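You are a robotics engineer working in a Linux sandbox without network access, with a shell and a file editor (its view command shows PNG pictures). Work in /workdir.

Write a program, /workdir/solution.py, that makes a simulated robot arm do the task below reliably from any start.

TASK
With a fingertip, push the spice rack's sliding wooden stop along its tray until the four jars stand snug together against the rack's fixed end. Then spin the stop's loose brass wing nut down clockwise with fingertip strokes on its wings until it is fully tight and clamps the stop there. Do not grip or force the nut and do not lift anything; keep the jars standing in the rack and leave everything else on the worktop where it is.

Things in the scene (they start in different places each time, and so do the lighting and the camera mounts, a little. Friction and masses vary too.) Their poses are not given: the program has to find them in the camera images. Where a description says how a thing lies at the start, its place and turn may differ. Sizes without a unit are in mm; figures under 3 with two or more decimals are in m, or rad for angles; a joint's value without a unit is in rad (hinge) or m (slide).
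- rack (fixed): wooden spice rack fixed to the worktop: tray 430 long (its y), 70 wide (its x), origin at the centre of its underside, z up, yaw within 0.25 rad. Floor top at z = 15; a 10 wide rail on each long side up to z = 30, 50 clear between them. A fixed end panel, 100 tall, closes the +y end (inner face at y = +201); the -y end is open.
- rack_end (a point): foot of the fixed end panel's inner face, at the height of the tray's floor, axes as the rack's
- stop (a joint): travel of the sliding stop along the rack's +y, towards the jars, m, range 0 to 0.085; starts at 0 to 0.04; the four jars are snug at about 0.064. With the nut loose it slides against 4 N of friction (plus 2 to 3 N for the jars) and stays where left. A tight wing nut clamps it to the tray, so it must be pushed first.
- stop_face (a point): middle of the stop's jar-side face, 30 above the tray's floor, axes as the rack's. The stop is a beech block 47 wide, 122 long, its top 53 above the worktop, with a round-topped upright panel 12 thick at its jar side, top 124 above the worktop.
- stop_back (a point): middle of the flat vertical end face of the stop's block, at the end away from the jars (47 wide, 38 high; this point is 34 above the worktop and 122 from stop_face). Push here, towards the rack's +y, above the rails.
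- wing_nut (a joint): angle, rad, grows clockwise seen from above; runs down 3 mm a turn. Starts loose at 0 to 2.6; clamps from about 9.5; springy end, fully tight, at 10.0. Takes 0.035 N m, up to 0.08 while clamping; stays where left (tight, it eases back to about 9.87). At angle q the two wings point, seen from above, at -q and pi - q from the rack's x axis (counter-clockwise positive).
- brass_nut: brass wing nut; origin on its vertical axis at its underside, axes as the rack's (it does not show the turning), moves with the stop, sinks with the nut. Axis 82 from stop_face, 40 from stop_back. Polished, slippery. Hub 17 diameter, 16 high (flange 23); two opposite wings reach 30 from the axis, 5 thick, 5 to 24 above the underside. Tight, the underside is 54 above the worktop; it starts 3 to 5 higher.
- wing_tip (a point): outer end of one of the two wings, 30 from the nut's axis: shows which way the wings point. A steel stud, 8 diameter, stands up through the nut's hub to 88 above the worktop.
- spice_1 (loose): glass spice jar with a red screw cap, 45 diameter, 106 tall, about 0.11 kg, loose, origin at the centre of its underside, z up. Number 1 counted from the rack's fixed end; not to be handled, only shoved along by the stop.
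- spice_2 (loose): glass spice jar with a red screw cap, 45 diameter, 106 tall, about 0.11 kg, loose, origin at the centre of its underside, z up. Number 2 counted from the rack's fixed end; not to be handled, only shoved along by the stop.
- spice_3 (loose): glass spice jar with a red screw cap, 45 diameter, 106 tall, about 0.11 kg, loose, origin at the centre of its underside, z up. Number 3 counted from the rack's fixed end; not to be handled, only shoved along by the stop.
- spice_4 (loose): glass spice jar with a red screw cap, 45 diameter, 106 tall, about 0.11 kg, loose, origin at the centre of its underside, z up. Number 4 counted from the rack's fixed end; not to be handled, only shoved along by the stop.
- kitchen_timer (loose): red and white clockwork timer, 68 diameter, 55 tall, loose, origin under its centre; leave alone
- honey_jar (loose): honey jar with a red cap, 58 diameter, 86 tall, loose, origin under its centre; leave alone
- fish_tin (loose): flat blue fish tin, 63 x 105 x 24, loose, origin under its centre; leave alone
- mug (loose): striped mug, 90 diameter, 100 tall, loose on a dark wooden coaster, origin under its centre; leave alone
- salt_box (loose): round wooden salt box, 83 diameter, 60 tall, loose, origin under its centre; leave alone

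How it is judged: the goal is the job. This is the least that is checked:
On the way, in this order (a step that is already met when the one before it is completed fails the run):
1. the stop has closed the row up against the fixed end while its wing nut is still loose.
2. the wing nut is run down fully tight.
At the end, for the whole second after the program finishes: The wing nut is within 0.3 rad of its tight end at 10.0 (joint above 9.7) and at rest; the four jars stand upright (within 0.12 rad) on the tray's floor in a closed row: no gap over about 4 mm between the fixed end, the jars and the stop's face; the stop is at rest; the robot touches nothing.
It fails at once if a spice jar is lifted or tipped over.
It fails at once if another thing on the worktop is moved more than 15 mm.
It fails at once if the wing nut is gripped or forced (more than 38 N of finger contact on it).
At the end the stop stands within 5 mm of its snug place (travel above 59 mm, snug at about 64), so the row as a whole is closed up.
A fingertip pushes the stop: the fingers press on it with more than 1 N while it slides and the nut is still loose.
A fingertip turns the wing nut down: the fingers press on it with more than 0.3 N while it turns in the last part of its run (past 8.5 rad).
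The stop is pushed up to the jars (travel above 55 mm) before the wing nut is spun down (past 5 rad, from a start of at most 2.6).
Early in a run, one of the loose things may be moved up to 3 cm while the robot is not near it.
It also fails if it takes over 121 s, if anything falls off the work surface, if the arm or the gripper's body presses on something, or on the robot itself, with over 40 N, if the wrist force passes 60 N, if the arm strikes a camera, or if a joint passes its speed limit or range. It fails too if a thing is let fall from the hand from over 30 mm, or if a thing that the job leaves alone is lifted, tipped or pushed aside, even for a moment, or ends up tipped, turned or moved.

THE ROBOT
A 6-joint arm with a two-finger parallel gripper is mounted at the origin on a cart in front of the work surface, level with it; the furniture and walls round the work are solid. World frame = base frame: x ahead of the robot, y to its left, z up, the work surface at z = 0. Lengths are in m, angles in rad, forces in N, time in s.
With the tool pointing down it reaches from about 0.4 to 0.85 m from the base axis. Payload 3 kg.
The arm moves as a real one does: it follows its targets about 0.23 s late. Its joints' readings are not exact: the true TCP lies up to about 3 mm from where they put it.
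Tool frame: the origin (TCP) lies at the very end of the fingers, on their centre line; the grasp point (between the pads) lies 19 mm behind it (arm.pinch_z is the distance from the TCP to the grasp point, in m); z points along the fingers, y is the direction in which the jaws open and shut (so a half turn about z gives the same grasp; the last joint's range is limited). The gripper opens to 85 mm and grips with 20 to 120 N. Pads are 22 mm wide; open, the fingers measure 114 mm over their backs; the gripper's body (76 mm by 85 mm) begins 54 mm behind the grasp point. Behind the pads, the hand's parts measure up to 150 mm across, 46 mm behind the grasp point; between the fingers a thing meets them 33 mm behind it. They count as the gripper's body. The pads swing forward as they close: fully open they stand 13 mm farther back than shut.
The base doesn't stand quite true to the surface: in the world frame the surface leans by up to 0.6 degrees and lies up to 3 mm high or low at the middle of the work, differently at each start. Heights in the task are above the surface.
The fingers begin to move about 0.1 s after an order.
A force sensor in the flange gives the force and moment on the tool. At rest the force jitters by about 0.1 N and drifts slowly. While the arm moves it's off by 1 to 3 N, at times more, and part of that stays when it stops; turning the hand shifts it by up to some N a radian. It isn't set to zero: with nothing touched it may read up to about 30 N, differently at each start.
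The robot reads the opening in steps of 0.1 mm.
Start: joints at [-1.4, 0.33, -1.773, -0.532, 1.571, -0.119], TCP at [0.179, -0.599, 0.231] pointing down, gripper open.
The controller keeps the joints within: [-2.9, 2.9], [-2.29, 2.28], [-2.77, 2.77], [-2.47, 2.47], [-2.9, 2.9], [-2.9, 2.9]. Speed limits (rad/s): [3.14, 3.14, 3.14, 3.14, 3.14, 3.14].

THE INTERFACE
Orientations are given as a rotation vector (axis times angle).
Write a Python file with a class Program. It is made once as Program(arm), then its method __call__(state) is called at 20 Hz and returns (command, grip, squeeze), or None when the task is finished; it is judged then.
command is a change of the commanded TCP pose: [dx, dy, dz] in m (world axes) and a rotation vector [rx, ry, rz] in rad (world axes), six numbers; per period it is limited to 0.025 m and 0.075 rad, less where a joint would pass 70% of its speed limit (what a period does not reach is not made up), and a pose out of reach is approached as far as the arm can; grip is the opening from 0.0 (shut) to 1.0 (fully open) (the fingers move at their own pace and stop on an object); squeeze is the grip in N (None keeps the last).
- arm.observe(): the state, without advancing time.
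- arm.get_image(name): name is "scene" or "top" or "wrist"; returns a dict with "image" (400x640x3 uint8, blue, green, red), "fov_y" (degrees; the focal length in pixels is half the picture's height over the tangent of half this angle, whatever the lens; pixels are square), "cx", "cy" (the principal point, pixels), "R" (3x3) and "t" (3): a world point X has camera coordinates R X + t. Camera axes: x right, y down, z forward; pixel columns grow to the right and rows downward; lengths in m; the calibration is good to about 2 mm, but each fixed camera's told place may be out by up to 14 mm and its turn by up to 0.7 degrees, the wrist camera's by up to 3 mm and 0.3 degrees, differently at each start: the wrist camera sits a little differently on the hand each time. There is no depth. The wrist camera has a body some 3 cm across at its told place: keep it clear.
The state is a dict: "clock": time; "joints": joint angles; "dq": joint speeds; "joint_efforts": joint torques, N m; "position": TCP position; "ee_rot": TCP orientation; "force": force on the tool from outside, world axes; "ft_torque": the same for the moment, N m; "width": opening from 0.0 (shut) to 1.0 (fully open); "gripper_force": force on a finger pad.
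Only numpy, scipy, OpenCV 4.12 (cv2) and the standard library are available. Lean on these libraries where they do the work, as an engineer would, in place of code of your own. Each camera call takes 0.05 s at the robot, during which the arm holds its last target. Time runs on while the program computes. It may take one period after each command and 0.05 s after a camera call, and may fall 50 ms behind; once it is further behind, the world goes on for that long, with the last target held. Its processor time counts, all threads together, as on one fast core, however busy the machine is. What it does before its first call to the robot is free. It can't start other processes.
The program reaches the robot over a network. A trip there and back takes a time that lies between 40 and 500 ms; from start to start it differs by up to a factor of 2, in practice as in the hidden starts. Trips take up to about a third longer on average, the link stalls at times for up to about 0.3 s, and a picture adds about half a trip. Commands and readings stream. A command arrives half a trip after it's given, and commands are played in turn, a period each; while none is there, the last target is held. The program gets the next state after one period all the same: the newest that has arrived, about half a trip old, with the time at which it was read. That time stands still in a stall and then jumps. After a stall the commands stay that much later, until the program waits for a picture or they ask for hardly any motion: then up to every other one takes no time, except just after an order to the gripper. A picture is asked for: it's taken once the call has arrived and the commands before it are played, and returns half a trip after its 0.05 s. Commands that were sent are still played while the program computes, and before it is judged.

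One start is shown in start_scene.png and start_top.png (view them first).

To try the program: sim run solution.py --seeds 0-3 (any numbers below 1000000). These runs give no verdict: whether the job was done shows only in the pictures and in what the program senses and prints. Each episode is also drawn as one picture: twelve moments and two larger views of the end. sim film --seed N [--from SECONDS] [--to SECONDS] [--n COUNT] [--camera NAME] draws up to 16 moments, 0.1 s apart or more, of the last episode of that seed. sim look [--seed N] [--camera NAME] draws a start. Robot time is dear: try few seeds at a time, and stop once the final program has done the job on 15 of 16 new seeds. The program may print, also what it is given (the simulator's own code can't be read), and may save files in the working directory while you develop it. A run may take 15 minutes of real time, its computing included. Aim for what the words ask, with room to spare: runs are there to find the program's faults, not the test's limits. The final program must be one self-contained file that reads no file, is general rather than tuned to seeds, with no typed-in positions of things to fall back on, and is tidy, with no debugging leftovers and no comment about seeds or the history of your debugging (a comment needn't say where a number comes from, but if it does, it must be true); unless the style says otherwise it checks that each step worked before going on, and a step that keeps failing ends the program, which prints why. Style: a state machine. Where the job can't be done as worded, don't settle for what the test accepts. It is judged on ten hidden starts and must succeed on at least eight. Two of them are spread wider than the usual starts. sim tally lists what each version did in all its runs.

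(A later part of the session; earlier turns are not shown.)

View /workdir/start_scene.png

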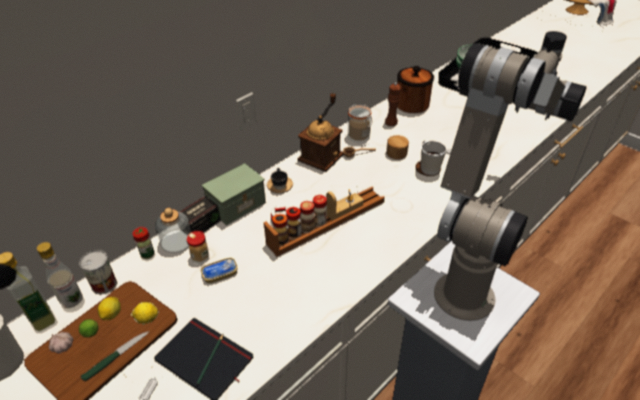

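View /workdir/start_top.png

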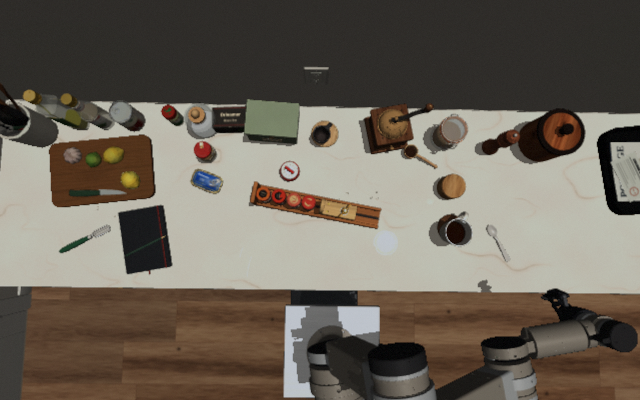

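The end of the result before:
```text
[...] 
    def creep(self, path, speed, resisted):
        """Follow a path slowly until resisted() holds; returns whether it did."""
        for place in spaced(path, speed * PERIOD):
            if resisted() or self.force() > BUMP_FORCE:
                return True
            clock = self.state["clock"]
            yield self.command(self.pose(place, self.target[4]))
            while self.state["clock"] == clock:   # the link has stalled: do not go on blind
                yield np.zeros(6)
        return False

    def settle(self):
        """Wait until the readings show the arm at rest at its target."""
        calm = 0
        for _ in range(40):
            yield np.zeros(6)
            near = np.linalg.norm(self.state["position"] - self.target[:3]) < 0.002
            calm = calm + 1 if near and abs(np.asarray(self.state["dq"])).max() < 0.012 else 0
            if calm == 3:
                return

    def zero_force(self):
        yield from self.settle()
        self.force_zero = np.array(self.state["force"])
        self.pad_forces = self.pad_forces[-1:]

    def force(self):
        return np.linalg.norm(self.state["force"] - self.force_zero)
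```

```bash
cd /workdir; md5sum solution.py; sim run solution.py --seeds 4,11,23,31 | tee acc1.txt
cat > ends.py <<'E'
import sys,re,cv2,numpy as np
fs=re.findall(r'/workdir/pics/film_\S+png',open(sys.argv[1]).read()); t=[]
for f in fs:
    im=cv2.imread(f); e=im[675:]; w=e[:,200:440]; top=e[90:330,700:1130]
    x=np.hstack([w,cv2.resize(top,(806,450),interpolation=cv2.INTER_CUBIC)]); cv2.putText(x,f.split('_')[-1],(250,25),0,.8,(0,255,255),2); t.append(x)
cv2.imwrite('m.png',np.vstack([np.hstack(t[i:i+2]) for i in range(0,len(t),2)]))
E
python3 ends.py acc1.txt
```

View /workdir/m.png

```text
cb0b9a19501020208fc0a57d3f3db0f2  solution.py
seed 4: ran (60.56 s, 0.11 s of it while the program computed)
  peaks (forces smoothed over 0.04 s; joint_speed as a share of its limit): {'wrist_N': 14.32, 'joint_speed': 0.28}
  printed:
       6.4 s  rack found, +0.6 mm high; stop at 32.0 mm, nut at 2.46 rad
      23.1 s  row closed; stop at 67.5 mm, nut at 2.45 rad
      31.3 s  stroke made; stop at 67.5 mm, nut at 4.95 rad
      40.1 s  stroke made; stop at 67.5 mm, nut at 8.09 rad
      54.9 s  done; stop at 67.5 mm, nut at 10.00 rad
seed 11: ran (74.34 s, 0.06 s of it while the program computed)
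  peaks (forces smoothed over 0.04 s; joint_speed as a share of its limit): {'wrist_N': 13.78, 'joint_speed': 0.3}
  printed:
       6.8 s  rack found, -3.2 mm high; stop at 42.0 mm, nut at 0.53 rad
      26.2 s  row closed; stop at 67.0 mm, nut at 0.52 rad
      33.6 s  stroke made; stop at 67.0 mm, nut at 1.89 rad
      42.6 s  stroke made; stop at 67.0 mm, nut at 5.05 rad
      51.7 s  stroke made; stop at 67.0 mm, nut at 8.18 rad
      68.5 s  done; stop at 67.0 mm, nut at 10.00 rad
seed 23: ran (70.19 s, 0.12 s of it while the program computed)
  peaks (forces smoothed over 0.04 s; joint_speed as a share of its limit): {'wrist_N': 13.85, 'joint_speed': 0.26}
  printed:
       6.9 s  rack found, +5.0 mm high; stop at 4.5 mm, nut at 1.69 rad
      29.4 s  row closed; stop at 68.0 mm, nut at 1.70 rad
      38.9 s  stroke made; stop at 68.0 mm, nut at 4.96 rad
      48.2 s  stroke made; stop at 68.0 mm, nut at 8.07 rad
      64.0 s  done; stop at 68.5 mm, nut at 10.00 rad
seed 31: ran (57.4 s, 0.1 s of it while the program computed)
  peaks (forces smoothed over 0.04 s; joint_speed as a share of its limit): {'wrist_N': 12.1, 'joint_speed': 0.27}
  printed:
       6.5 s  rack found, +0.0 mm high; stop at 38.5 mm, nut at 1.34 rad
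      21.2 s  row closed; stop at 67.0 mm, nut at 1.34 rad
      30.4 s  stroke made; stop at 67.0 mm, nut at 5.05 rad
      39.1 s  stroke made; stop at 67.0 mm, nut at 8.18 rad
      51.8 s  done; stop at 67.0 mm, nut at 10.00 rad
seed 4 drawn, picture: /workdir/pics/film_19_4.png
seed 11 drawn, picture: /workdir/pics/film_19_11.png
seed 23 drawn, picture: /workdir/pics/film_19_23.png
seed 31 drawn, picture: /workdir/pics/film_19_31.png
4 run
```

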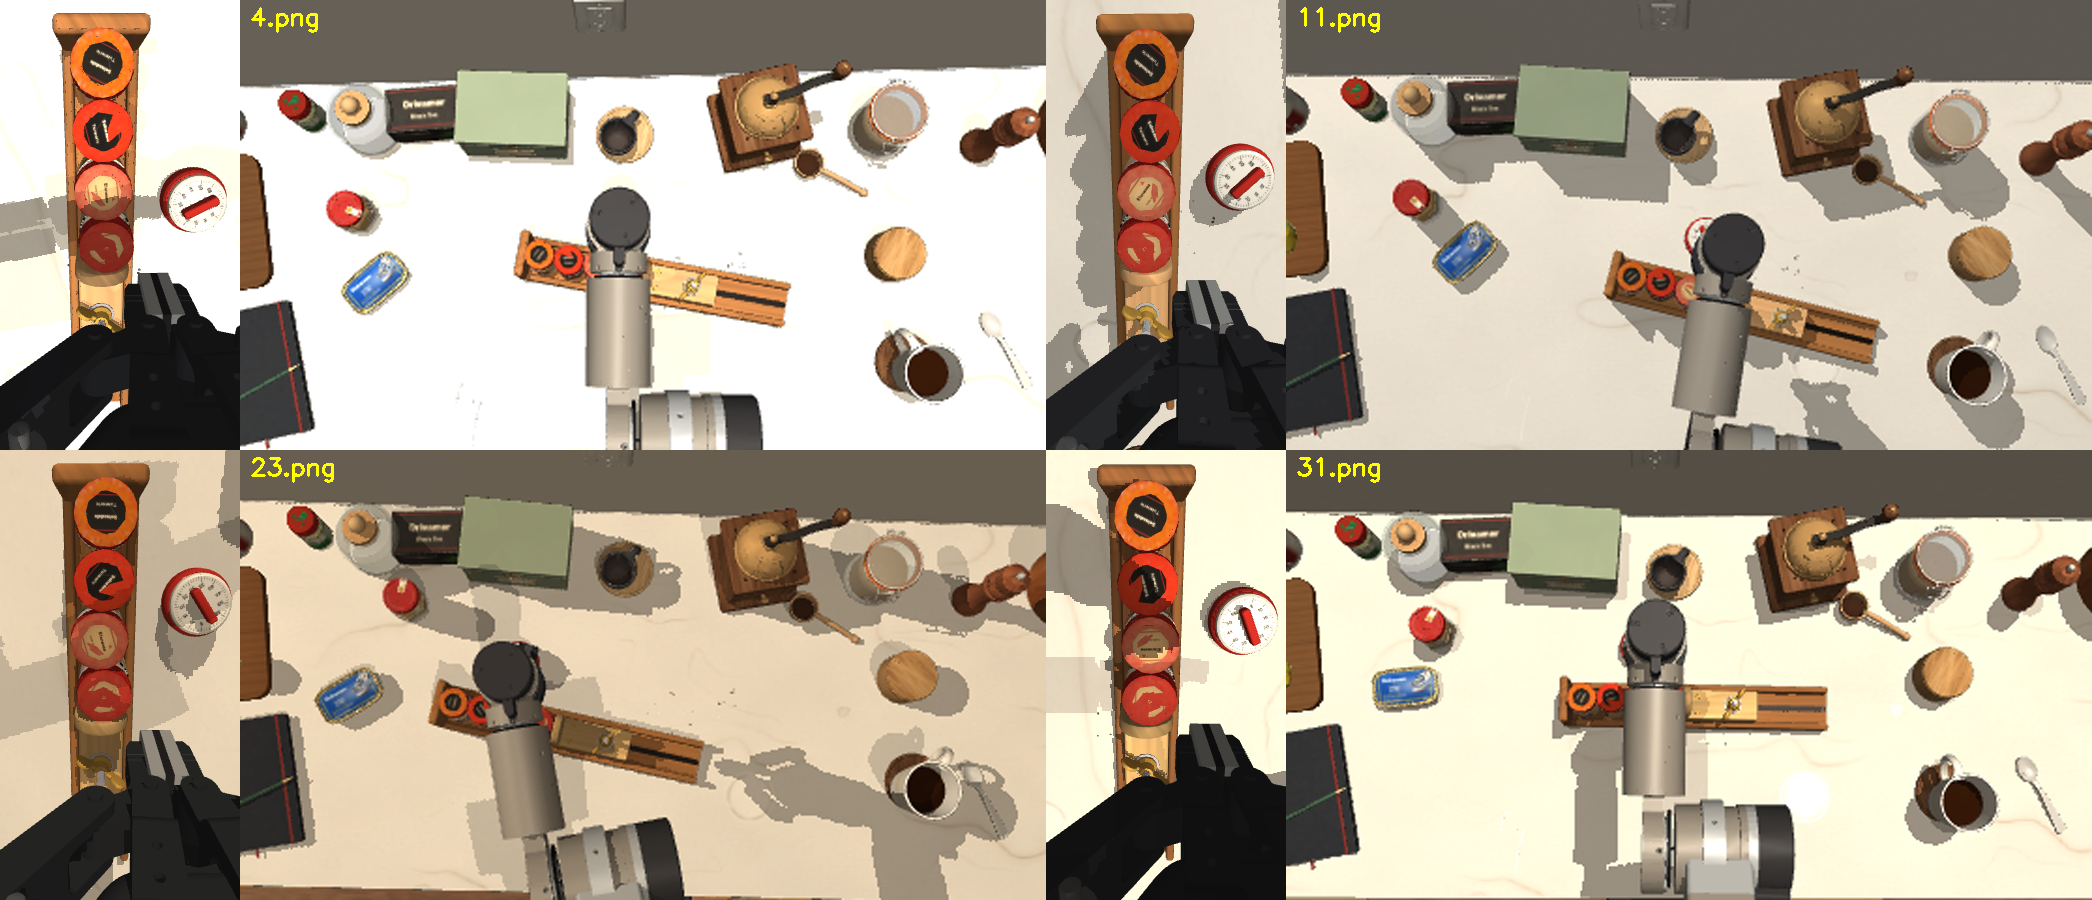

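```bash
cd /workdir; sim run solution.py --seeds 5000-5005 | tee acc2.txt; python3 ends.py acc2.txt
```

View /workdir/m.png

```text
seed 5000: ran (68.1 s, 0.1 s of it while the program computed)
  peaks (forces smoothed over 0.04 s; joint_speed as a share of its limit): {'wrist_N': 14.46, 'joint_speed': 0.28}
  printed:
       6.9 s  rack found, -3.9 mm high; stop at 24.0 mm, nut at 1.69 rad
      25.8 s  row closed; stop at 66.5 mm, nut at 1.69 rad
      35.2 s  stroke made; stop at 66.5 mm, nut at 4.93 rad
      44.6 s  stroke made; stop at 66.5 mm, nut at 8.06 rad
      61.9 s  done; stop at 66.5 mm, nut at 10.01 rad
seed 5001: ran (69.72 s, 0.16 s of it while the program computed)
  peaks (forces smoothed over 0.04 s; joint_speed as a share of its limit): {'wrist_N': 13.68, 'joint_speed': 0.28}
  printed:
       7.0 s  rack found, -3.2 mm high; stop at 16.5 mm, nut at 0.70 rad
      23.6 s  row closed; stop at 65.0 mm, nut at 0.71 rad
      31.0 s  stroke made; stop at 65.0 mm, nut at 1.90 rad
      39.9 s  stroke made; stop at 65.0 mm, nut at 5.04 rad
      48.8 s  stroke made; stop at 65.0 mm, nut at 8.17 rad
      63.7 s  done; stop at 65.0 mm, nut at 10.01 rad
seed 5002: ran (62.23 s, 0.05 s of it while the program computed)
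  peaks (forces smoothed over 0.04 s; joint_speed as a share of its limit): {'wrist_N': 14.21, 'joint_speed': 0.24}
  printed:
       6.7 s  rack found, -1.9 mm high; stop at 11.5 mm, nut at 1.95 rad
      24.8 s  row closed; stop at 65.5 mm, nut at 1.94 rad
      33.5 s  stroke made; stop at 65.5 mm, nut at 5.01 rad
      42.3 s  stroke made; stop at 65.5 mm, nut at 8.14 rad
      56.5 s  done; stop at 66.0 mm, nut at 9.99 rad
seed 5003: ran (75.09 s, 0.12 s of it while the program computed)
  peaks (forces smoothed over 0.04 s; joint_speed as a share of its limit): {'wrist_N': 12.65, 'joint_speed': 0.26}
  printed:
       6.9 s  rack found, -0.6 mm high; stop at 37.0 mm, nut at 0.66 rad
      25.7 s  row closed; stop at 66.5 mm, nut at 0.65 rad
      33.1 s  stroke made; stop at 66.5 mm, nut at 1.77 rad
      42.3 s  stroke made; stop at 66.5 mm, nut at 4.91 rad
      51.4 s  stroke made; stop at 66.5 mm, nut at 8.03 rad
      69.2 s  done; stop at 66.5 mm, nut at 10.00 rad
seed 5004: ran (71.54 s, 0.12 s of it while the program computed)
  peaks (forces smoothed over 0.04 s; joint_speed as a share of its limit): {'wrist_N': 13.22, 'joint_speed': 0.29}
  printed:
       7.3 s  rack found, -1.9 mm high; stop at 41.0 mm, nut at 0.97 rad
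      24.0 s  row closed; stop at 66.5 mm, nut at 0.98 rad
      31.5 s  stroke made; stop at 66.5 mm, nut at 1.81 rad
      40.6 s  stroke made; stop at 66.5 mm, nut at 4.96 rad
      49.6 s  stroke made; stop at 66.5 mm, nut at 8.07 rad
      65.5 s  done; stop at 66.5 mm, nut at 10.01 rad
seed 5005: ran (58.88 s, 0.06 s of it while the program computed)
  peaks (forces smoothed over 0.04 s; joint_speed as a share of its limit): {'wrist_N': 12.58, 'joint_speed': 0.29}
  printed:
       7.1 s  rack found, +1.9 mm high; stop at 38.5 mm, nut at 1.80 rad
      20.9 s  row closed; stop at 65.5 mm, nut at 1.80 rad
      29.9 s  stroke made; stop at 65.5 mm, nut at 4.95 rad
      38.9 s  stroke made; stop at 65.5 mm, nut at 8.07 rad
      52.9 s  done; stop at 65.5 mm, nut at 9.99 rad
seed 5000 drawn, picture: /workdir/pics/film_25_5000.png
seed 5001 drawn, picture: /workdir/pics/film_25_5001.png
seed 5002 drawn, picture: /workdir/pics/film_25_5002.png
seed 5003 drawn, picture: /workdir/pics/film_25_5003.png
seed 5004 drawn, picture: /workdir/pics/film_25_5004.png
seed 5005 drawn, picture: /workdir/pics/film_25_5005.png
6 run
```

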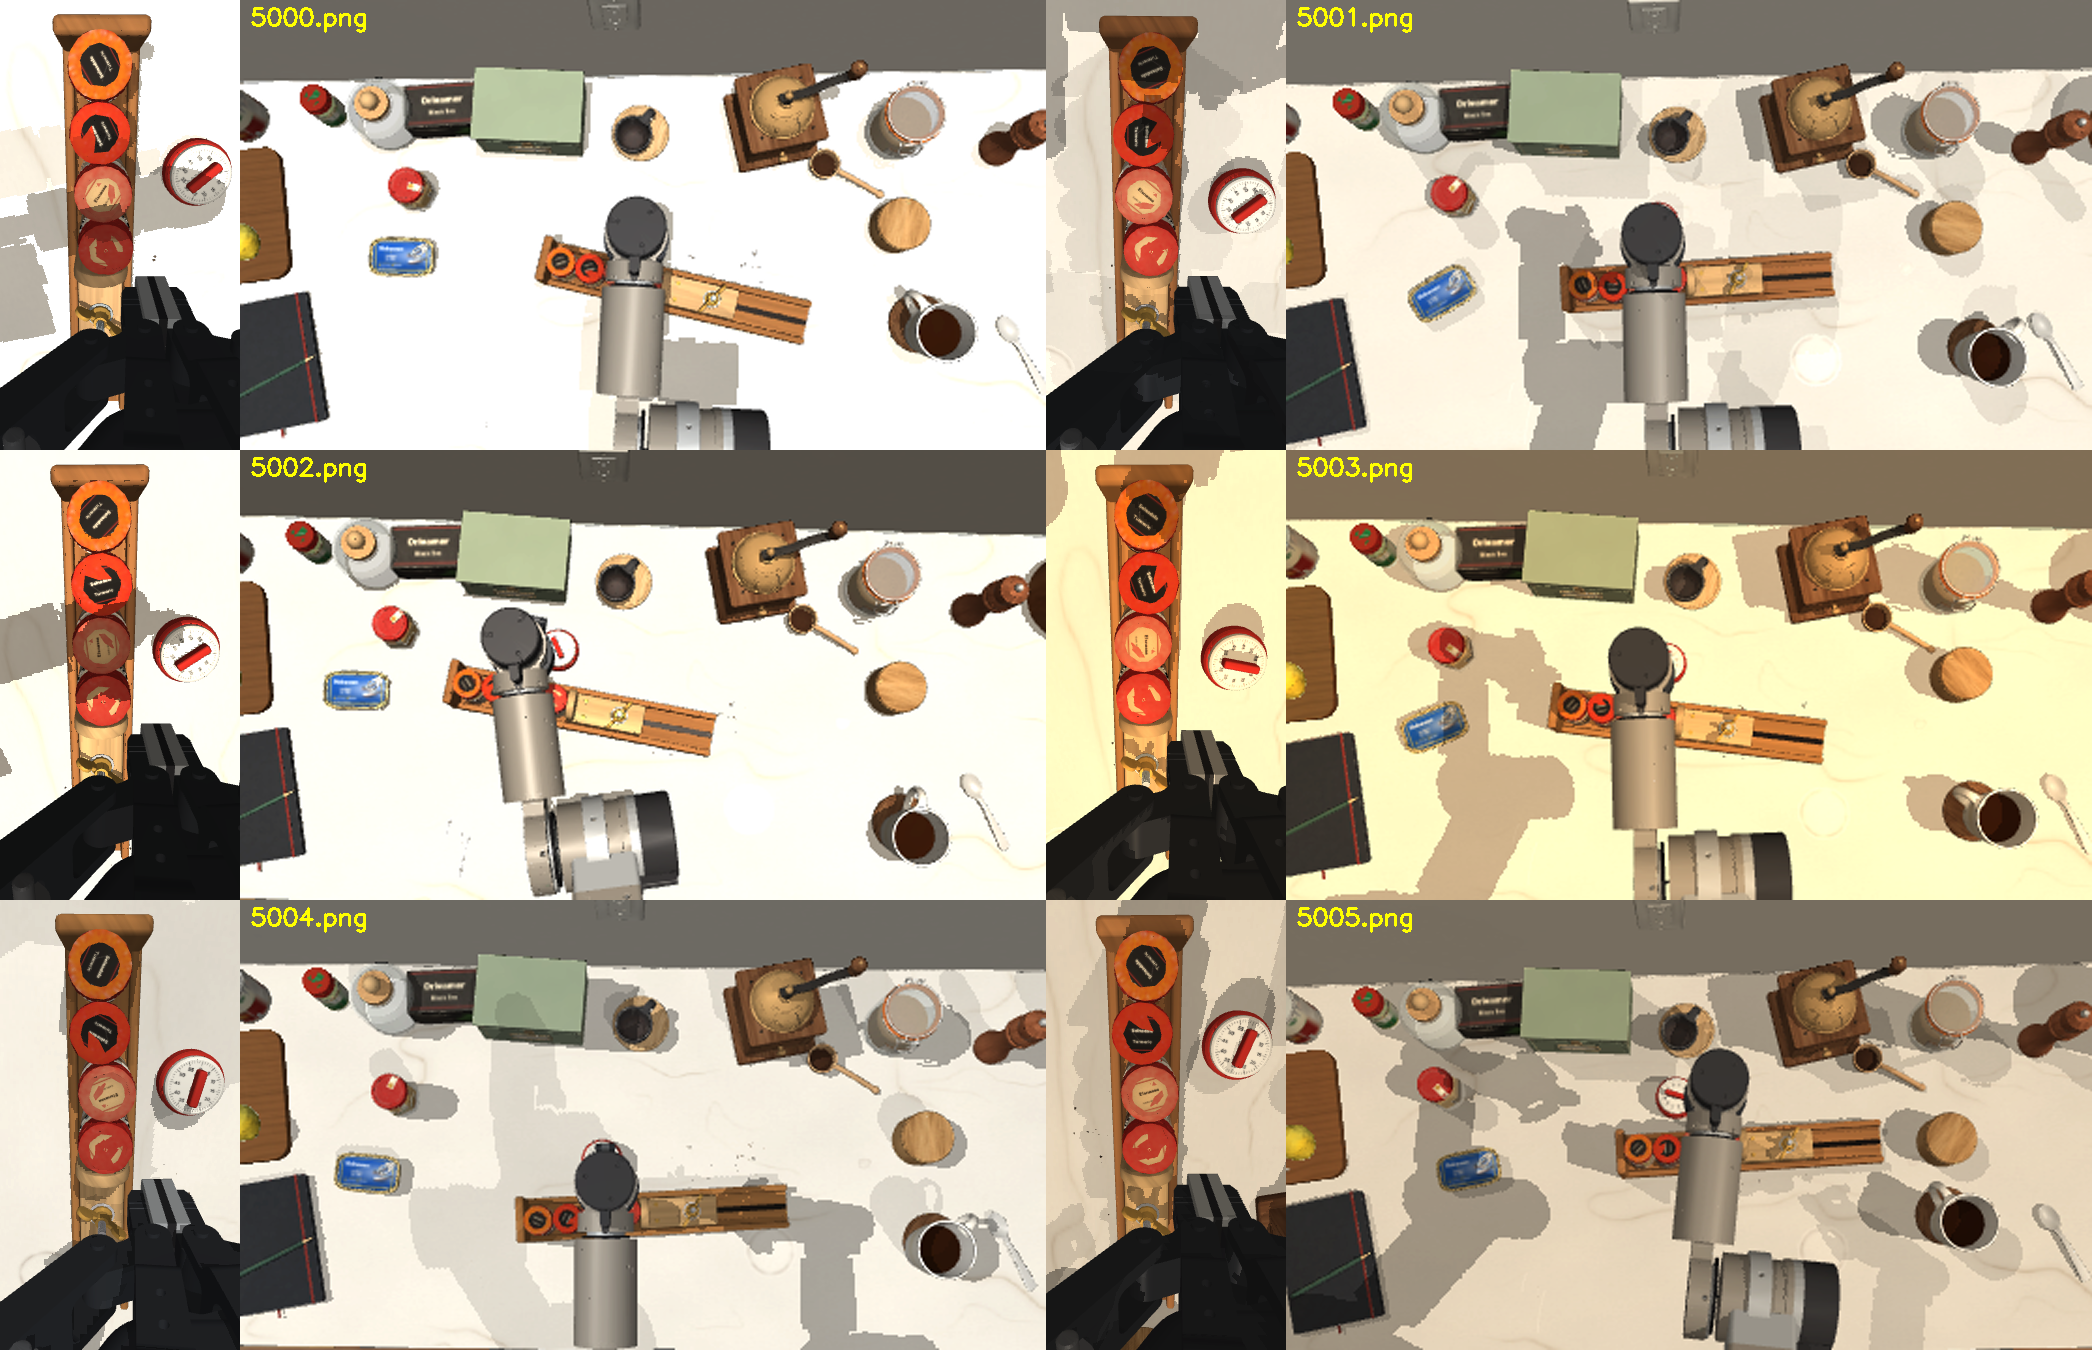

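```bash
cd /workdir; sim run solution.py --seeds 5006-5011 | tee acc3.txt; python3 ends.py acc3.txt; md5sum solution.py; sim tally
```

View /workdir/m.png

```text
seed 5006: ran (78.78 s)
  peaks (forces smoothed over 0.04 s; joint_speed as a share of its limit): {'wrist_N': 13.54, 'joint_speed': 0.29}
  printed:
       7.3 s  rack found, -3.2 mm high; stop at 16.0 mm, nut at 1.05 rad
      28.7 s  row closed; stop at 67.0 mm, nut at 1.04 rad
      36.1 s  stroke made; stop at 67.0 mm, nut at 1.76 rad
      45.4 s  stroke made; stop at 67.0 mm, nut at 4.91 rad
      54.5 s  stroke made; stop at 67.0 mm, nut at 8.04 rad
      72.7 s  done; stop at 67.0 mm, nut at 9.99 rad
seed 5007: ran (62.6 s, 0.09 s of it while the program computed)
  peaks (forces smoothed over 0.04 s; joint_speed as a share of its limit): {'wrist_N': 12.93, 'joint_speed': 0.3}
  printed:
       6.7 s  rack found, +0.6 mm high; stop at 36.0 mm, nut at 2.52 rad
      23.4 s  row closed; stop at 67.0 mm, nut at 2.53 rad
      31.5 s  stroke made; stop at 67.0 mm, nut at 4.79 rad
      40.5 s  stroke made; stop at 67.0 mm, nut at 7.92 rad
      57.1 s  done; stop at 67.0 mm, nut at 10.00 rad
seed 5008: ran (66.03 s, 0.15 s of it while the program computed)
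  peaks (forces smoothed over 0.04 s; joint_speed as a share of its limit): {'wrist_N': 14.62, 'joint_speed': 0.28}
  printed:
       7.4 s  rack found, -2.6 mm high; stop at 6.5 mm, nut at 1.08 rad
      24.6 s  row closed; stop at 66.0 mm, nut at 1.09 rad
      34.4 s  stroke made; stop at 66.0 mm, nut at 4.86 rad
      43.7 s  stroke made; stop at 66.0 mm, nut at 7.97 rad
      59.9 s  done; stop at 66.0 mm, nut at 10.01 rad
seed 5009: ran (61.23 s, 0.08 s of it while the program computed)
  peaks (forces smoothed over 0.04 s; joint_speed as a share of its limit): {'wrist_N': 12.92, 'joint_speed': 0.23}
  printed:
       7.2 s  rack found, -2.6 mm high; stop at 42.0 mm, nut at 2.19 rad
      22.8 s  row closed; stop at 67.0 mm, nut at 2.19 rad
      31.6 s  stroke made; stop at 67.0 mm, nut at 4.96 rad
      40.8 s  stroke made; stop at 67.0 mm, nut at 8.09 rad
      55.1 s  done; stop at 67.0 mm, nut at 10.00 rad
seed 5010: ran (65.08 s, 0.07 s of it while the program computed)
  peaks (forces smoothed over 0.04 s; joint_speed as a share of its limit): {'wrist_N': 12.39, 'joint_speed': 0.25}
  printed:
       6.5 s  rack found, +3.8 mm high; stop at 40.0 mm, nut at 1.97 rad
      25.6 s  row closed; stop at 67.0 mm, nut at 1.98 rad
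      34.2 s  stroke made; stop at 67.0 mm, nut at 4.92 rad
      43.0 s  stroke made; stop at 67.0 mm, nut at 8.04 rad
      59.6 s  done; stop at 67.0 mm, nut at 10.01 rad
seed 5011: ran (68.82 s, 0.1 s of it while the program computed)
  peaks (forces smoothed over 0.04 s; joint_speed as a share of its limit): {'wrist_N': 13.05, 'joint_speed': 0.31}
  printed:
       6.8 s  rack found, +0.6 mm high; stop at 23.0 mm, nut at 0.86 rad
      22.6 s  row closed; stop at 65.5 mm, nut at 0.87 rad
      30.0 s  stroke made; stop at 65.5 mm, nut at 1.88 rad
      39.0 s  stroke made; stop at 65.5 mm, nut at 5.00 rad
      48.0 s  stroke made; stop at 65.5 mm, nut at 8.11 rad
      63.0 s  done; stop at 65.5 mm, nut at 10.01 rad
seed 5006 drawn, picture: /workdir/pics/film_31_5006.png
seed 5007 drawn, picture: /workdir/pics/film_31_5007.png
seed 5008 drawn, picture: /workdir/pics/film_31_5008.png
seed 5009 drawn, picture: /workdir/pics/film_31_5009.png
seed 5010 drawn, picture: /workdir/pics/film_31_5010.png
seed 5011 drawn, picture: /workdir/pics/film_31_5011.png
6 run
cb0b9a19501020208fc0a57d3f3db0f2  solution.py
version 1, probe0.py: 1 runs, on seeds 0; peak wrist force 0 N, highest fall 0 mm, largest shift of a thing to be left alone 0 mm
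version 2, probe1.py: 3 runs, on seeds 0-2; peak wrist force 1 N, highest fall 0 mm, largest shift of a thing to be left alone 0 mm
version 3, dev.py: 1 runs, on seeds 1; peak wrist force 1 N, highest fall 0 mm, largest shift of a thing to be left alone 0 mm
version 4, probe2.py: 1 runs, on seeds 1; peak wrist force 33 N, highest fall 0 mm, largest shift of a thing to be left alone 0 mm
version 5, dev.py: 1 runs, on seeds 0; peak wrist force 22 N, highest fall 0 mm, largest shift of a thing to be left alone 0 mm
version 6, dev.py: 1 runs, on seeds 0; peak wrist force 16 N, highest fall 0 mm, largest shift of a thing to be left alone 0 mm
version 7, dev.py: 3 runs, on seeds 1-3; peak wrist force 16 N, highest fall 0 mm, largest shift of a thing to be left alone 0 mm
version 8, dev.py: 4 runs, on seeds 0,2,20,41; peak wrist force 14 N, highest fall 0 mm, largest shift of a thing to be left alone 0 mm
version 9, solution.py as it stands: 16 runs, on seeds 4,11,23,31,5000-5011; peak wrist force 15 N, highest fall 0 mm, largest shift of a thing to be left alone 0 mm
```

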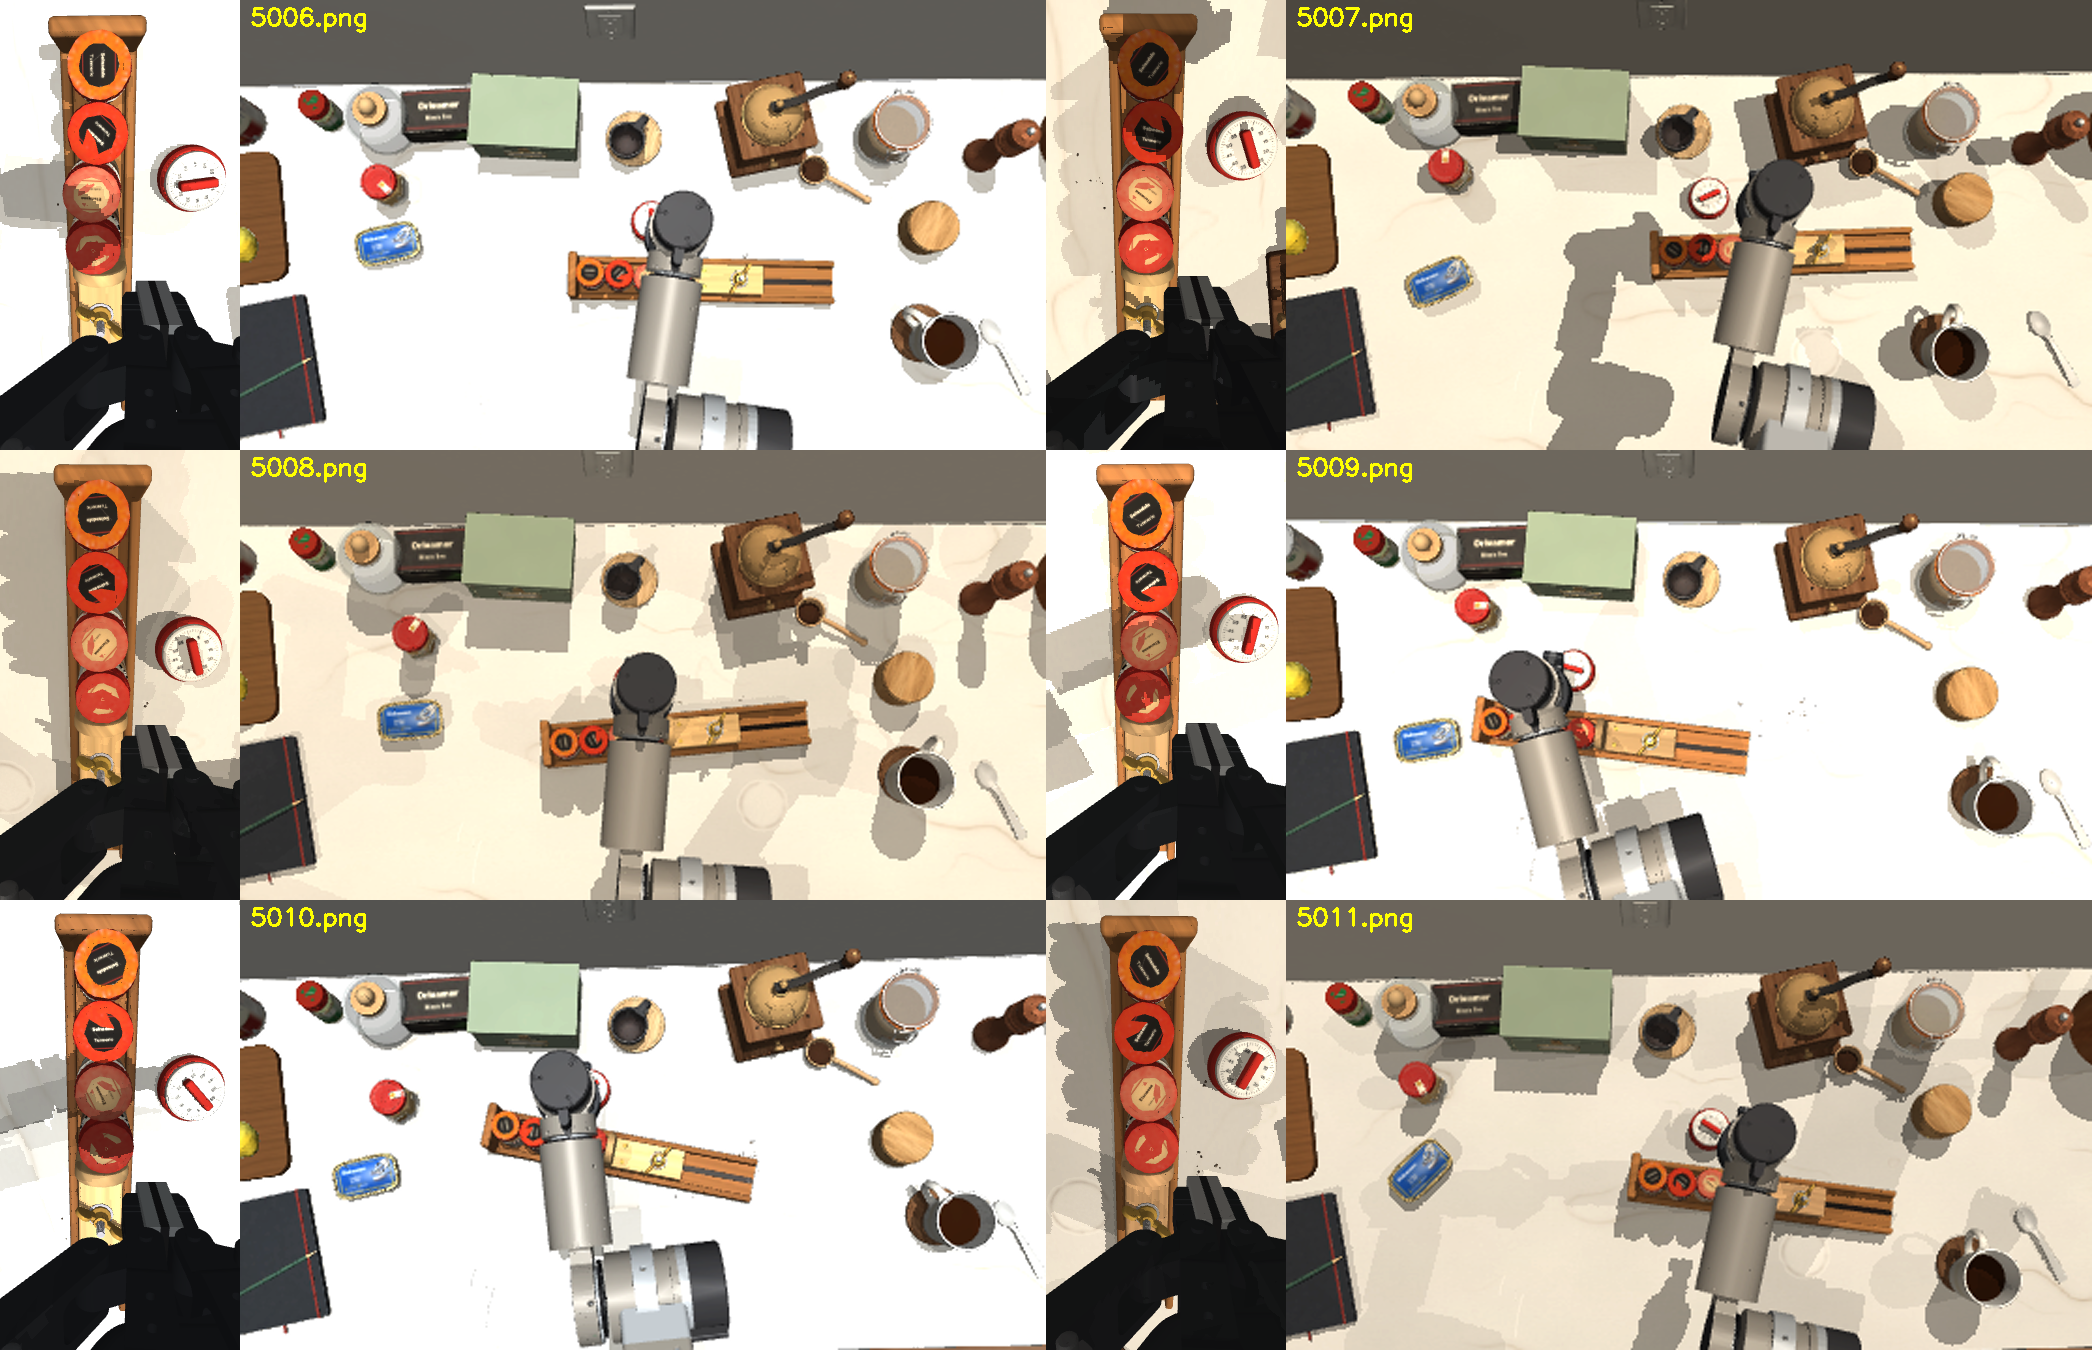

